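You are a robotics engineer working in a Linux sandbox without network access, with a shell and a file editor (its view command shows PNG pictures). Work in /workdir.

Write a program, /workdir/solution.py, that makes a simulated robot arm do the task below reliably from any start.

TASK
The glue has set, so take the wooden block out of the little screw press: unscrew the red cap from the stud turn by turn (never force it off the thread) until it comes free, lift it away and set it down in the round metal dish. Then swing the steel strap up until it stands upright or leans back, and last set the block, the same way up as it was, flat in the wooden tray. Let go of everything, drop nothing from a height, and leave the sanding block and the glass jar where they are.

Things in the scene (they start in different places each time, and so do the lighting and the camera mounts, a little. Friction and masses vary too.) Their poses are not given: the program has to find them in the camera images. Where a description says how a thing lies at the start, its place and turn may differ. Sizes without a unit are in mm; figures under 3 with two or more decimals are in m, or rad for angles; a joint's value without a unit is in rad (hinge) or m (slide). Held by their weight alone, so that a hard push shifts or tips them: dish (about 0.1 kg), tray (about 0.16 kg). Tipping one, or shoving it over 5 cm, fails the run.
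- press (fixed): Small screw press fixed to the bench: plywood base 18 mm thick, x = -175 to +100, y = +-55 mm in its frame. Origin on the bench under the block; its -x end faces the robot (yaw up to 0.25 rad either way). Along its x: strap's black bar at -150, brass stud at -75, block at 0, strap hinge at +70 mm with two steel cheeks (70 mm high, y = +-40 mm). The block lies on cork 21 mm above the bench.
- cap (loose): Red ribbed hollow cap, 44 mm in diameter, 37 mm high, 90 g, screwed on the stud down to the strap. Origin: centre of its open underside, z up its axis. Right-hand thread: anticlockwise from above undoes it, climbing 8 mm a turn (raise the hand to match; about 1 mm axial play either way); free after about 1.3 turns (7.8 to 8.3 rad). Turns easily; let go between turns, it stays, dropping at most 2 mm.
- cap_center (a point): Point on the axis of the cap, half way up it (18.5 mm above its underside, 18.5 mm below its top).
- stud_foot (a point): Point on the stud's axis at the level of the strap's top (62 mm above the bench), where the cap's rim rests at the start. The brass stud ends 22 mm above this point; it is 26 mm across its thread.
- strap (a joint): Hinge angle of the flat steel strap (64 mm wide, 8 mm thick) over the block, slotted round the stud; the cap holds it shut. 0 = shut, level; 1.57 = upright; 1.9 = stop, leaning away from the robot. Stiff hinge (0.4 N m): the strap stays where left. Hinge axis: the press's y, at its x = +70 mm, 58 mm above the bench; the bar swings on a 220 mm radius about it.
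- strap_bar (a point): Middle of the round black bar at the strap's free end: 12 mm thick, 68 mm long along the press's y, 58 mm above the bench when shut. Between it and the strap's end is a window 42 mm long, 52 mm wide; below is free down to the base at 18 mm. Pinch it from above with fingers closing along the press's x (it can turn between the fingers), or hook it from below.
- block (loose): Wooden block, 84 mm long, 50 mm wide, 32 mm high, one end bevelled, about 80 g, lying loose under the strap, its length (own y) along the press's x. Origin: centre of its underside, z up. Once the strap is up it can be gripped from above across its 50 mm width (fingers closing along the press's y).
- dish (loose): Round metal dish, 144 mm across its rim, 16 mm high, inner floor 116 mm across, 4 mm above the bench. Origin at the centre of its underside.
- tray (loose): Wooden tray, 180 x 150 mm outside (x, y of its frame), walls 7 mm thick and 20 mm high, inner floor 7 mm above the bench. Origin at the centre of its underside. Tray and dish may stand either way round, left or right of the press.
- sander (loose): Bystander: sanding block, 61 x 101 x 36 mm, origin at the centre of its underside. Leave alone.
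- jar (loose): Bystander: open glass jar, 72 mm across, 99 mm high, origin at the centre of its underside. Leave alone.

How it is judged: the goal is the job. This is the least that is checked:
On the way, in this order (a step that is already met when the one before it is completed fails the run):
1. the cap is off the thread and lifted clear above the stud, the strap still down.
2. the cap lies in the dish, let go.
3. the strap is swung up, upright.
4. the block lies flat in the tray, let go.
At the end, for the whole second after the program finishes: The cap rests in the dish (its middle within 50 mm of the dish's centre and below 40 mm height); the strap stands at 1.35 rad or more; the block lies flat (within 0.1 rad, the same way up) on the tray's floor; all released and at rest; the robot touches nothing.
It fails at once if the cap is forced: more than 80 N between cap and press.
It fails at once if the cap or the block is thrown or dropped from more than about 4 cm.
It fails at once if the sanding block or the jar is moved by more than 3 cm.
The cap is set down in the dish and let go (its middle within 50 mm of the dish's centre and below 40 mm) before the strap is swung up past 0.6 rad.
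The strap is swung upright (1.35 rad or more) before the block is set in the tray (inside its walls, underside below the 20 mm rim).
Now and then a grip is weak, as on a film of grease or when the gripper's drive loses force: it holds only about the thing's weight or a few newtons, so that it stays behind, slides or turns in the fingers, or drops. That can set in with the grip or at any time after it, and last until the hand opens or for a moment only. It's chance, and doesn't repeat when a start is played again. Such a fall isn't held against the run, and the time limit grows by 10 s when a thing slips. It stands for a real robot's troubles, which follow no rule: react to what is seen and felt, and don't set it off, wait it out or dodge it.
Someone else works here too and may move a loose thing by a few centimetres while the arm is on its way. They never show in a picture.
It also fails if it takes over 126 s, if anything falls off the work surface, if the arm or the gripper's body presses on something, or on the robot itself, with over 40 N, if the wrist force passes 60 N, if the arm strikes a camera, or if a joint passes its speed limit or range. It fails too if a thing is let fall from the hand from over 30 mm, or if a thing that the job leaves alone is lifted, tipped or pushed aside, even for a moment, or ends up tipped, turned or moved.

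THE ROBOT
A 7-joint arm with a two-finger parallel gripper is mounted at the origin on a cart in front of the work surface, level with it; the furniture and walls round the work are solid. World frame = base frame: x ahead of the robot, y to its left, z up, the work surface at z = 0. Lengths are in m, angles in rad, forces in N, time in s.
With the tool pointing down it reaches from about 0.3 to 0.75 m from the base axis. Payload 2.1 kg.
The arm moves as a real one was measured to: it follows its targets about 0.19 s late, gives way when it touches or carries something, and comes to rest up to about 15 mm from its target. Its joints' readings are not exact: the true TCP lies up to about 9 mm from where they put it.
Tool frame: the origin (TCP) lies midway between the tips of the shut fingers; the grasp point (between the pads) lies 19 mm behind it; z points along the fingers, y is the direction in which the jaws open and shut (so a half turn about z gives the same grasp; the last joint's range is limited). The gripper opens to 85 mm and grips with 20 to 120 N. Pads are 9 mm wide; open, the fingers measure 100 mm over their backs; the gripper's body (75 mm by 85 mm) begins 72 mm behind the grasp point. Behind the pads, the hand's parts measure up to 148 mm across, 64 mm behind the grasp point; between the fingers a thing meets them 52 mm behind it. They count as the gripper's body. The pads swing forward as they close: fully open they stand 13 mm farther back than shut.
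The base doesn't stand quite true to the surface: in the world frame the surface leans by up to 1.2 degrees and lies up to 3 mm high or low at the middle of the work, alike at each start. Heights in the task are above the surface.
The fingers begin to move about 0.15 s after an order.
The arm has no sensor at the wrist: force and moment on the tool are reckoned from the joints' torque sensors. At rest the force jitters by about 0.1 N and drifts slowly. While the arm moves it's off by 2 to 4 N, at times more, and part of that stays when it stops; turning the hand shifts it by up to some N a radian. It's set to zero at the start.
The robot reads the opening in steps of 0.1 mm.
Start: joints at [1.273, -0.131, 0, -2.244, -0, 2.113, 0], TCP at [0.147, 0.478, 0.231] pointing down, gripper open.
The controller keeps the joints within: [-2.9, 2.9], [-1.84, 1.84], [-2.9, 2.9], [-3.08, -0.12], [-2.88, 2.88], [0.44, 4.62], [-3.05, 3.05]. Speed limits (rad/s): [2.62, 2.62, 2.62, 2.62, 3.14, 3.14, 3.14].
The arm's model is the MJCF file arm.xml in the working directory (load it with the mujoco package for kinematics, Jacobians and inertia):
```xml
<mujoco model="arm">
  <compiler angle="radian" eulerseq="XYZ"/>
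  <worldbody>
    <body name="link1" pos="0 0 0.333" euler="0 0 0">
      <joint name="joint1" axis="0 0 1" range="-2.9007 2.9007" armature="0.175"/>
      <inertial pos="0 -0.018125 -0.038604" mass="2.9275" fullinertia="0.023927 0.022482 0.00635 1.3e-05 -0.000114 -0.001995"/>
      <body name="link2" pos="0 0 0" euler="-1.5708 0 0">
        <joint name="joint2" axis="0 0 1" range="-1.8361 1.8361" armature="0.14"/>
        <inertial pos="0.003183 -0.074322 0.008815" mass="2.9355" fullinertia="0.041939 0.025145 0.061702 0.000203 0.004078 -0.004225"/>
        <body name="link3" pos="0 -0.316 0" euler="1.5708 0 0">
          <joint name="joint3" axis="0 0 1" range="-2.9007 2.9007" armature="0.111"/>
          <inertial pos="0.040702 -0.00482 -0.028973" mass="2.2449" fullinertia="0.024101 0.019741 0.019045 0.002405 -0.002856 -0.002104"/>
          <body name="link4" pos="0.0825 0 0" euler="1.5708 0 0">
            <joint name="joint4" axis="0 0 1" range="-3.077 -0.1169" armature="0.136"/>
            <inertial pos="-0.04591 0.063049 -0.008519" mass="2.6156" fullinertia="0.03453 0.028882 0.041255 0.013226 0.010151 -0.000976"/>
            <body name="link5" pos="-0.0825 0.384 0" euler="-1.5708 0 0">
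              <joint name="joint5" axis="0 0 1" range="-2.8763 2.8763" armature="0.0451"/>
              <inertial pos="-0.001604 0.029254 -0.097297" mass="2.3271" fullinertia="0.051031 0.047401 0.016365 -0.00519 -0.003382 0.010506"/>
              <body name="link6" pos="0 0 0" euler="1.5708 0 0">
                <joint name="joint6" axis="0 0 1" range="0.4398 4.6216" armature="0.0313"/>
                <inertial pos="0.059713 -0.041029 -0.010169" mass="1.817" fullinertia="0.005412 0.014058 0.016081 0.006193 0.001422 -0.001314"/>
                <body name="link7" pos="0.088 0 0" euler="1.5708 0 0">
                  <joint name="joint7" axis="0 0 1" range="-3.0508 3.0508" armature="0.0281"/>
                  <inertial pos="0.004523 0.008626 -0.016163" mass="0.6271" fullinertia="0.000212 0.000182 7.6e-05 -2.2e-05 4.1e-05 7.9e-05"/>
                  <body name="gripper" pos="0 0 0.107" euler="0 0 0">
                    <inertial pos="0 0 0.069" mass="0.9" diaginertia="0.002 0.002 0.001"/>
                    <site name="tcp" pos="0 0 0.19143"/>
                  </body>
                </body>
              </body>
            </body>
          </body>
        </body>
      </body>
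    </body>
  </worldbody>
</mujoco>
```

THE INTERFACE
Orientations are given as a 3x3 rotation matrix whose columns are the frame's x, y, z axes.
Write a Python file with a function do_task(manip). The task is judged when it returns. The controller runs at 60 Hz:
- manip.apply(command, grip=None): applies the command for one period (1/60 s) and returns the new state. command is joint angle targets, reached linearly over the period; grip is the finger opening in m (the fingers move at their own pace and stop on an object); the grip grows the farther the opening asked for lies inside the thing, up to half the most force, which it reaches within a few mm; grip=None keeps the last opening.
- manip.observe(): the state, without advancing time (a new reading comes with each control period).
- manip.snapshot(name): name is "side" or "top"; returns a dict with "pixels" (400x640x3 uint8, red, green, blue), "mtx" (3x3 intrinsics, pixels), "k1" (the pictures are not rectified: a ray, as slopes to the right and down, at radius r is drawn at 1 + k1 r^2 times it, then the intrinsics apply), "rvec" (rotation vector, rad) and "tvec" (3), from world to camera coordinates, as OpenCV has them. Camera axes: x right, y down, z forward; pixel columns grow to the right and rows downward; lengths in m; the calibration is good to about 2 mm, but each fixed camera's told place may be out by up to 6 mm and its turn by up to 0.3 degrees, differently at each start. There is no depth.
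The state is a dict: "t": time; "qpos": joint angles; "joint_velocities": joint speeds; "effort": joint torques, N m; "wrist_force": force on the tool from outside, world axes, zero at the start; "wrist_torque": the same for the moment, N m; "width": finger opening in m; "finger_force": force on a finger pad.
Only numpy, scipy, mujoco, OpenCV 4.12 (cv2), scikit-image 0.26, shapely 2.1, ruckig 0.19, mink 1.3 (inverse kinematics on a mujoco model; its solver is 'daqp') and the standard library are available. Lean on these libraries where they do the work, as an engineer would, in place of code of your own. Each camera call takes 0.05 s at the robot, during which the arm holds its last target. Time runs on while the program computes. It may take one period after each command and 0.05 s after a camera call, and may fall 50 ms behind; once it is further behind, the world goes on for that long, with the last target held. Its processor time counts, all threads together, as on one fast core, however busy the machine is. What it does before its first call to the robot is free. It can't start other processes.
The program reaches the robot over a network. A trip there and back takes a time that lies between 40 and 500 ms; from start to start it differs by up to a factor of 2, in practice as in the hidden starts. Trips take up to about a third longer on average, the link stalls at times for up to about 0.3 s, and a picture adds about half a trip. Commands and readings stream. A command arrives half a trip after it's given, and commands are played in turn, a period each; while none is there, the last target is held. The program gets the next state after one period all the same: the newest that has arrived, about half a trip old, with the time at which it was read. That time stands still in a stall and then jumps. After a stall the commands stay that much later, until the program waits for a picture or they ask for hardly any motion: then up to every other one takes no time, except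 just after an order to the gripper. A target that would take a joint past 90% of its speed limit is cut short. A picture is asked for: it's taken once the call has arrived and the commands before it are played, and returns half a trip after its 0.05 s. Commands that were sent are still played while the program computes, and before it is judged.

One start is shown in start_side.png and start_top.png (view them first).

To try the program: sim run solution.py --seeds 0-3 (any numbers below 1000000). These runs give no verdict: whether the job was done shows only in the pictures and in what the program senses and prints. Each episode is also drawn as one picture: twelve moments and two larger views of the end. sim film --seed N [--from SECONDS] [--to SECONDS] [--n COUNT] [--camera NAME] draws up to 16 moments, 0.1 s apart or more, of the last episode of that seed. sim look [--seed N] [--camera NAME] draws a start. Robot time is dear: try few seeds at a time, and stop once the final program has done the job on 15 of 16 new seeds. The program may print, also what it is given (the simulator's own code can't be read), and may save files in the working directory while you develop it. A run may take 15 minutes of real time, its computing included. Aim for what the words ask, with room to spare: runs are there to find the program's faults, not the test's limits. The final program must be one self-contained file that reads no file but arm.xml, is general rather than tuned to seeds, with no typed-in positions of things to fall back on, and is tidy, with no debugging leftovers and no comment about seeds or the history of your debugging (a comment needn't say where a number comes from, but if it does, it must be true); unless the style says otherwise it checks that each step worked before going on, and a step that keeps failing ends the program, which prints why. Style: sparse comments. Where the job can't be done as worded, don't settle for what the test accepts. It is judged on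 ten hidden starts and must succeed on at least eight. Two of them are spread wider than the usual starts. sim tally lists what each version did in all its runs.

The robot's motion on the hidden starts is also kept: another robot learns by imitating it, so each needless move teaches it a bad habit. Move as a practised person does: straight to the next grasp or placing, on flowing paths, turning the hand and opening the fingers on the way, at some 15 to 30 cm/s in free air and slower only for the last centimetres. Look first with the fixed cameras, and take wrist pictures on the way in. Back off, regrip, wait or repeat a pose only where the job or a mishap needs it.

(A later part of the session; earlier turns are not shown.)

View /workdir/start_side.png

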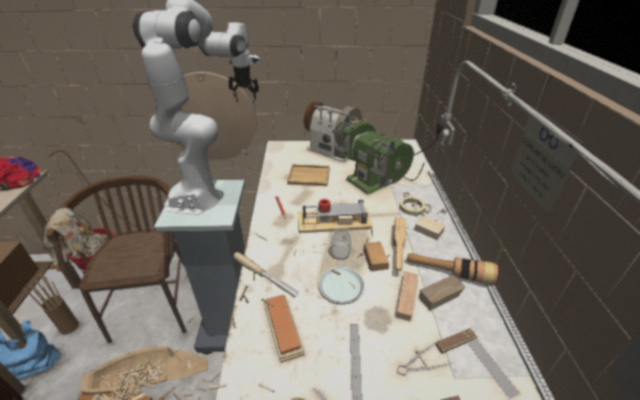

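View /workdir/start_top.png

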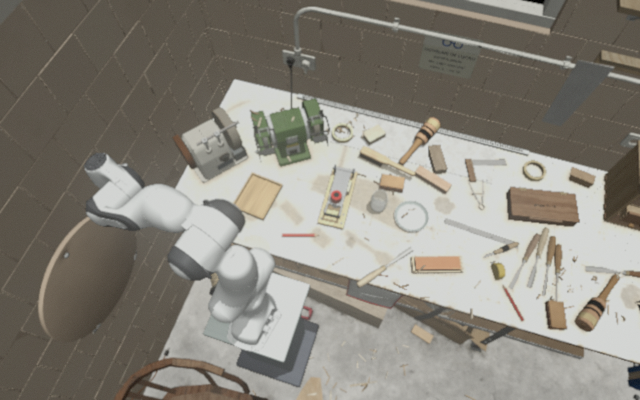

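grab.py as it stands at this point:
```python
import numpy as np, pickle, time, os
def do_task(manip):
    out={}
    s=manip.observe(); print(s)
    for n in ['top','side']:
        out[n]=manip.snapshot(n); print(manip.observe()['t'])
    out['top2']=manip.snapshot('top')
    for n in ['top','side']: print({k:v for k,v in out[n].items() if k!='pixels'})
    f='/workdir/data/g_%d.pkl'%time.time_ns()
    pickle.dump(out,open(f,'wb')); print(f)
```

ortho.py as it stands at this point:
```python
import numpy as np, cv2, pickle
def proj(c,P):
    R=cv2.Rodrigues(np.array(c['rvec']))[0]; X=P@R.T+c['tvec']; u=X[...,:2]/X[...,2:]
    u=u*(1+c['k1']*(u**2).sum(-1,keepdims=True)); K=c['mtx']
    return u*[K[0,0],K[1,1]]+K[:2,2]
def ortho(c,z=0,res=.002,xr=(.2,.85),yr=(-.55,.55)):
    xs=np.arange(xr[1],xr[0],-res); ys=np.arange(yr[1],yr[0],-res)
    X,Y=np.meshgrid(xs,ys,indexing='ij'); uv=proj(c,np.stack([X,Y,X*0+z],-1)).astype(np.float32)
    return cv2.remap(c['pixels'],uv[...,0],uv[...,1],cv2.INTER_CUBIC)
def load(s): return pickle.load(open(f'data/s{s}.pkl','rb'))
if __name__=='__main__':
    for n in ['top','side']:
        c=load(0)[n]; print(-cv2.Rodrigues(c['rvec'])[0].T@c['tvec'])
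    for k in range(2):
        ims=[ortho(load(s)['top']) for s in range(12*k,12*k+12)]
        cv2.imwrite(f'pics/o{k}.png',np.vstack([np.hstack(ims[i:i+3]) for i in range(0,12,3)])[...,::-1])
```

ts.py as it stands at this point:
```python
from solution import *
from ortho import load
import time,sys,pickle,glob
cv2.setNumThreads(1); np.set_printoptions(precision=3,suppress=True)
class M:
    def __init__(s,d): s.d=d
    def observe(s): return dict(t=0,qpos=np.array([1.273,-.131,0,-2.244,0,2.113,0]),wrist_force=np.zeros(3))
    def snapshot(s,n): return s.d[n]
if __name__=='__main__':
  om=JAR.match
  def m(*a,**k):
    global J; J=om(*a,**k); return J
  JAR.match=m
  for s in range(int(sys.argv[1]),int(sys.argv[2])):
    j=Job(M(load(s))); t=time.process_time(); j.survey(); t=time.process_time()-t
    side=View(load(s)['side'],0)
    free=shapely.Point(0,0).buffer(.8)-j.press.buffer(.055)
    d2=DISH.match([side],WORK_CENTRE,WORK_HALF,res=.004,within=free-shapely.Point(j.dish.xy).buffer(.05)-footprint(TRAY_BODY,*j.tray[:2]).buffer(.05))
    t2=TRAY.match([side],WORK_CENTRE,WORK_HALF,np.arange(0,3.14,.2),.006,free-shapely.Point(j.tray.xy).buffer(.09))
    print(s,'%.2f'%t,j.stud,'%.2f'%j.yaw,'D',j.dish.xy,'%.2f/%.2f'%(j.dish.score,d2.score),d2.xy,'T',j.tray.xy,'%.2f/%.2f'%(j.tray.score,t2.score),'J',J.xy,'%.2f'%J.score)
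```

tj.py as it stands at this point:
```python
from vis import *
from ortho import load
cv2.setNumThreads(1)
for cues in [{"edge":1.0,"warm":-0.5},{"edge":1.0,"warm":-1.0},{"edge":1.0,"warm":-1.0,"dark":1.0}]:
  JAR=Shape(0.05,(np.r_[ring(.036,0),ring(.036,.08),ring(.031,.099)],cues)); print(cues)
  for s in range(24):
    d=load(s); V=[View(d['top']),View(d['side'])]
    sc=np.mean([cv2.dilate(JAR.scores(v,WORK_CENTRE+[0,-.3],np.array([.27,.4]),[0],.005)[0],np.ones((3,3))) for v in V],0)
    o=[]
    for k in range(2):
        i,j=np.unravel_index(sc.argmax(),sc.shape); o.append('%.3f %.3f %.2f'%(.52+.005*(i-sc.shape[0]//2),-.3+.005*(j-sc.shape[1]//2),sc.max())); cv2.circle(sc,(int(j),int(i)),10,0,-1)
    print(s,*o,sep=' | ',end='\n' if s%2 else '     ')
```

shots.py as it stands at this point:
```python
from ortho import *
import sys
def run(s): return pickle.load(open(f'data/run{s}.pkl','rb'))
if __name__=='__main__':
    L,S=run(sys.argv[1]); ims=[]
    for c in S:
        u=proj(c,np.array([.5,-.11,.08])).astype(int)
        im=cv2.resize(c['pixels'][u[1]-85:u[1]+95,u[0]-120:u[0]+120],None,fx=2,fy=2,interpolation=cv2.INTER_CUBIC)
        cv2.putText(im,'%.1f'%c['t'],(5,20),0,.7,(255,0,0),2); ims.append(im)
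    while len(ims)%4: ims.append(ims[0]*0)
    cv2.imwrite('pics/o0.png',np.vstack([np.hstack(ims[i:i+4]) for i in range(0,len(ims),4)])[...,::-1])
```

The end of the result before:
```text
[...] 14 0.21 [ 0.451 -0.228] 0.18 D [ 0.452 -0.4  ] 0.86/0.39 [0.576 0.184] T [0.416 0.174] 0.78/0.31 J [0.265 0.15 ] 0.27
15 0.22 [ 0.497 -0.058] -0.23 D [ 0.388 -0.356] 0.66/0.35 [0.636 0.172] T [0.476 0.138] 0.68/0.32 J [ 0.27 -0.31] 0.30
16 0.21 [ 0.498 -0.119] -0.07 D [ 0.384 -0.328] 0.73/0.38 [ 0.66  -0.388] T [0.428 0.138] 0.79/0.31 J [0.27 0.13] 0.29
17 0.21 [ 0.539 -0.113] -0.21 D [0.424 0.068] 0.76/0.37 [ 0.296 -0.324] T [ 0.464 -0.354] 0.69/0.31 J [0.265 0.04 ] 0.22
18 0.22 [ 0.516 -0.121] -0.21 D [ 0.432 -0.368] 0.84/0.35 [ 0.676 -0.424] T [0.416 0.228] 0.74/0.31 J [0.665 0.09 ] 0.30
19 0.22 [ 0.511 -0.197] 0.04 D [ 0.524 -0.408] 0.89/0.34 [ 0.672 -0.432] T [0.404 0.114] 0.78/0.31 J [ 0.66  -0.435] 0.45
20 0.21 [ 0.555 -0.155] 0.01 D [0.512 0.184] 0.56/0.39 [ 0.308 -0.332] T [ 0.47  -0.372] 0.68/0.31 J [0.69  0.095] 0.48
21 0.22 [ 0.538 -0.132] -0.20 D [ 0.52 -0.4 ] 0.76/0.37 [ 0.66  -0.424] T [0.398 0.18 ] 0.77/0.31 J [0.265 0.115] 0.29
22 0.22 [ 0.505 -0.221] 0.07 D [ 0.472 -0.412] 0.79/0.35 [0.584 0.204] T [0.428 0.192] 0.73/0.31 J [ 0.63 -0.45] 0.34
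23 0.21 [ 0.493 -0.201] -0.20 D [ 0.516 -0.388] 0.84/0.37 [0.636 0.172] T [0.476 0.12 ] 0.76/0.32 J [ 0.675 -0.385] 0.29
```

```bash
cd /workdir; sim run grab.py --seeds 24-63 > log.txt; python3 - <<'E'
import re,os
t=open('log.txt').read()
for m in re.finditer(r'seed (\d+):.*?(/workdir/data/g_\d+.pkl)',t,re.S): os.rename(m[2],'data/s%s.pkl'%m[1])
from ortho import *
ims=[cv2.putText(ortho(load(s)['top'],res=.003,xr=(.22,.8),yr=(-.66,.42)),str(s),(120,20),0,.7,(255,0,0),2) for s in range(24,64)]
cv2.imwrite(f'pics/o0.png',np.vstack([np.hstack(ims[i:i+5]) for i in range(0,40,5)])[...,::-1])
E
OMP_NUM_THREADS=1 python3 ts.py 24 64
```

View /workdir/pics/o0.png

```text
24 0.25 [ 0.476 -0.178] 0.19 D [ 0.524 -0.356] 0.75/0.41 [ 0.288 -0.336] T [0.47  0.072] 0.80/0.33 J [ 0.65  -0.425] 0.34
25 0.24 [ 0.433 -0.238] -0.06 D [ 0.492 -0.416] 0.71/0.36 [0.584 0.208] T [0.428 0.246] 0.67/0.34 J [ 0.65  -0.425] 0.31
26 0.25 [ 0.54  -0.162] 0.11 D [ 0.496 -0.404] 0.81/0.43 [ 0.672 -0.432] T [0.428 0.12 ] 0.77/0.30 J [ 0.705 -0.295] 0.34
27 0.24 [ 0.515 -0.184] -0.09 D [0.356 0.328] 0.71/0.40 [ 0.444 -0.536] T [ 0.458 -0.384] 0.67/0.33 J [0.27  0.275] 0.27
28 0.24 [ 0.543 -0.103] -0.22 D [ 0.372 -0.32 ] 0.70/0.40 [ 0.676 -0.424] T [0.47  0.108] 0.70/0.33 J [0.665 0.095] 0.29
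29 0.25 [ 0.55  -0.126] -0.11 D [ 0.472 -0.416] 0.70/0.30 [0.292 0.248] T [0.44  0.204] 0.76/0.32 J [0.69 0.1 ] 0.44
30 0.24 [ 0.515 -0.121] 0.04 D [0.448 0.228] 0.66/0.32 [ 0.316 -0.324] T [ 0.476 -0.306] 0.73/0.32 J [0.535 0.355] 0.33
31 0.24 [ 0.398 -0.27 ] 0.11 D [ 0.532 -0.448] 0.83/0.38 [ 0.66  -0.336] T [0.392 0.174] 0.73/0.31 J [ 0.265 -0.075] 0.32
32 0.24 [ 0.524 -0.214] -0.09 D [0.444 0.164] 0.52/0.44 [ 0.448 -0.54 ] T [ 0.47  -0.396] 0.67/0.33 J [ 0.69 -0.34] 0.24
33 0.23 [ 0.52  -0.083] -0.13 D [0.428 0.088] 0.63/0.38 [ 0.684 -0.244] T [ 0.404 -0.324] 0.75/0.31 J [ 0.27  -0.225] 0.25
34 0.24 [ 0.535 -0.168] 0.07 D [0.476 0.248] 0.72/0.38 [ 0.672 -0.428] T [ 0.518 -0.33 ] 0.68/0.31 J [0.605 0.32 ] 0.32
35 0.24 [ 0.416 -0.251] 0.22 D [ 0.524 -0.5  ] 0.82/0.36 [ 0.668 -0.436] T [0.44  0.072] 0.78/0.36 J [ 0.655 -0.445] 0.43
36 0.23 [ 0.48 -0.22] -0.05 D [ 0.512 -0.448] 0.86/0.35 [ 0.724 -0.224] T [0.386 0.21 ] 0.71/0.32 J [0.265 0.08 ] 0.36
37 0.24 [ 0.546 -0.103] -0.19 D [ 0.544 -0.46 ] 0.81/0.33 [ 0.684 -0.3  ] T [0.494 0.15 ] 0.74/0.35 J [0.7   0.105] 0.44
38 0.24 [ 0.436 -0.229] 0.22 D [ 0.544 -0.428] 0.75/0.40 [ 0.296 -0.32 ] T [0.386 0.24 ] 0.80/0.34 J [ 0.69  -0.395] 0.47
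39 0.24 [ 0.557 -0.108] -0.10 D [ 0.528 -0.296] 0.83/0.32 [ 0.672 -0.432] T [0.356 0.264] 0.66/0.30 J [0.69 0.09] 0.34
40 0.24 [ 0.526 -0.175] -0.23 D [ 0.536 -0.38 ] 0.88/0.34 [ 0.296 -0.32 ] T [0.482 0.174] 0.70/0.31 J [0.685 0.09 ] 0.43
41 0.23 [ 0.442 -0.192] 0.16 D [0.46  0.212] 0.65/0.34 [ 0.672 -0.392] T [ 0.506 -0.348] 0.66/0.28 J [ 0.66 -0.41] 0.33
42 0.23 [ 0.454 -0.228] 0.09 D [ 0.492 -0.376] 0.71/0.37 [ 0.292 -0.32 ] T [0.464 0.126] 0.77/0.33 J [ 0.62 -0.48] 0.22
43 0.22 [ 0.53  -0.172] -0.01 D [ 0.468 -0.348] 0.83/0.39 [0.604 0.244] T [0.446 0.198] 0.77/0.30 J [0.67  0.095] 0.33
44 0.23 [ 0.51  -0.255] 0.24 D [ 0.528 -0.444] 0.74/0.34 [0.584 0.188] T [0.434 0.18 ] 0.75/0.32 J [0.27 0.14] 0.28
45 0.23 [ 0.544 -0.159] 0.15 D [ 0.516 -0.464] 0.68/0.37 [0.628 0.184] T [0.47  0.192] 0.74/0.38 J [ 0.69 -0.35] 0.44
46 0.23 [ 0.436 -0.249] 0.06 D [ 0.544 -0.428] 0.76/0.37 [ 0.68  -0.396] T [0.35  0.258] 0.73/0.32 J [ 0.68  -0.415] 0.32
47 0.24 [ 0.463 -0.205] -0.20 D [ 0.54  -0.428] 0.79/0.36 [ 0.7 -0.2] T [0.398 0.162] 0.78/0.32 J [0.275 0.04 ] 0.30
48 0.24 [ 0.501 -0.182] 0.09 D [ 0.428 -0.364] 0.87/0.33 [0.372 0.444] T [0.344 0.288] 0.72/0.34 J [ 0.27  -0.315] 0.28
49 0.24 [ 0.541 -0.145] 0.06 D [ 0.572 -0.444] 0.69/0.32 [ 0.3   -0.312] T [0.404 0.168] 0.72/0.33 J [0.28  0.055] 0.25
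50 0.25 [ 0.524 -0.132] 0.22 D [0.504 0.04 ] 0.52/0.35 [ 0.44  -0.528] T [ 0.47  -0.378] 0.76/0.31 J [0.665 0.085] 0.30
51 0.24 [ 0.492 -0.116] -0.14 D [0.404 0.132] 0.70/0.44 [ 0.456 -0.576] T [ 0.488 -0.414] 0.74/0.29 J [ 0.65  -0.425] 0.35
52 0.23 [ 0.477 -0.238] 0.02 D [0.416 0.252] 0.70/0.34 [ 0.308 -0.312] T [ 0.524 -0.486] 0.74/0.30 J [ 0.585 -0.355] 0.40
53 0.23 [ 0.484 -0.17 ] 0.21 D [0.364 0.312] 0.65/0.32 [ 0.688 -0.24 ] T [ 0.53  -0.348] 0.72/0.33 J [0.49 0.41] 0.28
54 0.23 [ 0.501 -0.203] 0.04 D [0.484 0.184] 0.72/0.33 [ 0.444 -0.536] T [ 0.518 -0.39 ] 0.69/0.32 J [0.6   0.305] 0.29
55 0.23 [ 0.528 -0.105] -0.14 D [0.484 0.24 ] 0.72/0.39 [ 0.668 -0.408] T [ 0.524 -0.462] 0.72/0.29 J [0.605 0.325] 0.34
56 0.23 [ 0.529 -0.145] 0.11 D [ 0.488 -0.42 ] 0.78/0.41 [0.604 0.024] T [0.446 0.06 ] 0.64/0.32 J [0.28 0.03] 0.22
57 0.23 [ 0.563 -0.097] -0.07 D [ 0.516 -0.504] 0.76/0.31 [ 0.692 -0.24 ] T [0.392 0.264] 0.77/0.34 J [0.7   0.095] 0.43
58 0.23 [ 0.515 -0.097] -0.14 D [ 0.428 -0.34 ] 0.80/0.35 [0.616 0.   ] T [0.428 0.132] 0.74/0.34 J [ 0.715 -0.22 ] 0.27
59 0.23 [ 0.552 -0.126] -0.07 D [0.468 0.152] 0.67/0.42 [ 0.292 -0.324] T [ 0.44  -0.342] 0.69/0.32 J [ 0.275 -0.33 ] 0.31
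60 0.24 [ 0.536 -0.173] 0.24 D [0.356 0.216] 0.66/0.38 [ 0.44 -0.54] T [ 0.464 -0.402] 0.78/0.34 J [ 0.695 -0.34 ] 0.35
61 0.23 [ 0.434 -0.221] 0.10 D [ 0.528 -0.392] 0.90/0.39 [0.644 0.168] T [0.488 0.186] 0.76/0.31 J [ 0.27  -0.245] 0.31
62 0.24 [ 0.499 -0.149] -0.10 D [ 0.428 -0.332] 0.74/0.34 [ 0.656 -0.456] T [0.398 0.18 ] 0.74/0.34 J [ 0.27  -0.325] 0.30
63 0.23 [ 0.502 -0.121] -0.01 D [ 0.508 -0.392] 0.90/0.41 [ 0.604 -0.008] T [0.47  0.156] 0.69/0.32 J [0.675 0.085] 0.35
```

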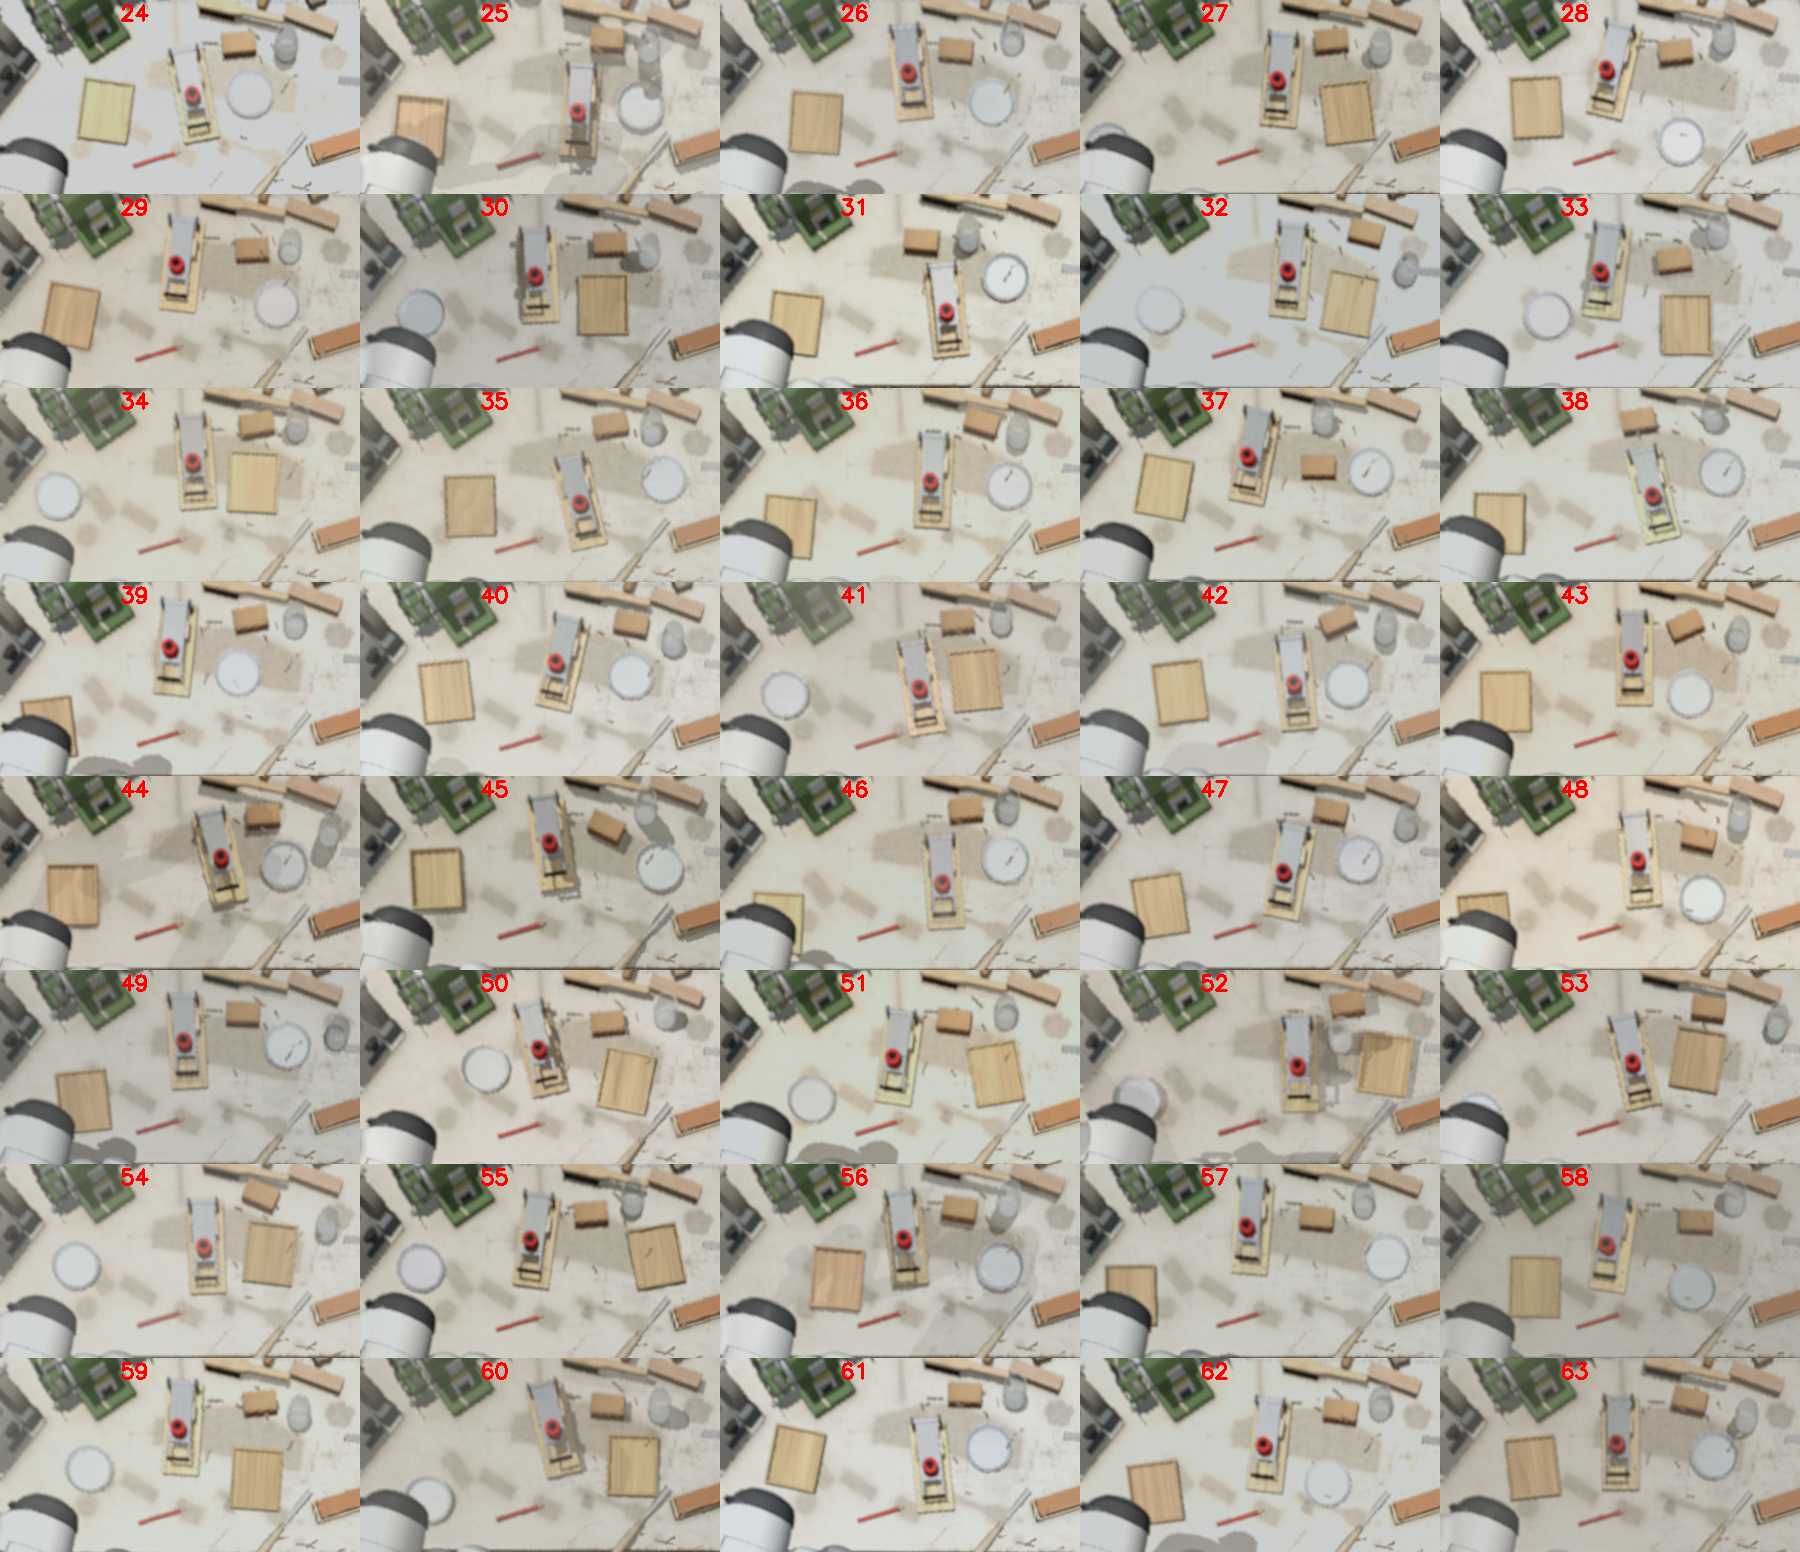

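```bash
cd /workdir; cat > tj.py <<'E'
from ts import *
body=np.r_[ring(.036,0),ring(.036,.08),ring(.031,.099)]
b2=np.r_[ring(.034,0),ring(.035,.075),ring(.028,.097)]
Js=[Shape(.05,(body,{"edge":1.,"warm":-.5})),Shape(.05,(b2,{"edge":1.,"warm":-.5})),Shape(.05,(b2,{"edge":.8,"tan":-.7,"dark":1.})),Shape(.05,(b2,{"edge":.8,"tan":-1.}))]
R=[]
for s in range(64):
    d=load(s); j=Job(M(d)); j.survey(); V=[View(d[n],j.shift[n]) for n in ['top','side']]
    cells=np.array([50,130]); P=WORK_CENTRE+.005*(np.moveaxis(np.indices(2*cells+1),0,-1)-cells)
    free=shapely.Point(0,0).buffer(.95)-j.press.buffer(.035)-footprint(TRAY_BODY,*j.tray[:2]).buffer(.03)-shapely.Point(j.dish.xy).buffer(.1)
    ways=shapely.MultiLineString([[j.stud,j.dish.xy],[j.on_press(0),j.tray.xy]]).buffer(.125)
    m=lambda g: shapely.contains_xy(g,P[...,0],P[...,1]); r=[]
    for J in Js:
        sc=np.min([cv2.dilate(J.scores(v,WORK_CENTRE,cells,[0],.005)[0],np.ones((3,3))) for v in V],0)
        a=np.where(m(free)&(P[...,1]<-.25)&(P[...,0]>.45),sc,0); p=P.reshape(-1,2)[a.argmax()]
        b=np.where(m((free&ways)-shapely.Point(p).buffer(.05)),sc,0)
        r.append((a.max(),b.max()))
    R.append(r)
    if s in (31,52,55,63): print(s,p,np.array(r).ravel())
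R=np.array(R)
for k in range(4): print(np.percentile(R[:,k,0],[0,5,25,50]),np.percentile(R[:,k,1],[50,75,95,100]))
E
OMP_NUM_THREADS=1 python3 tj.py
```

```text
31 [ 0.64 -0.33] [0.314 0.25  0.338 0.249 0.327 0.268 0.407 0.341]
52 [ 0.585 -0.36 ] [0.407 0.342 0.422 0.361 0.396 0.345 0.532 0.462]
55 [ 0.65  -0.475] [0.346 0.337 0.386 0.381 0.382 0.319 0.475 0.438]
63 [ 0.675 -0.405] [0.22  0.304 0.241 0.309 0.21  0.251 0.247 0.355]
[0.215 0.229 0.283 0.317] [0.248 0.287 0.346 0.392]
[0.228 0.246 0.291 0.324] [0.249 0.285 0.359 0.399]
[0.21  0.241 0.285 0.326] [0.245 0.271 0.321 0.345]
[0.247 0.306 0.34  0.379] [0.332 0.36  0.451 0.464]
```

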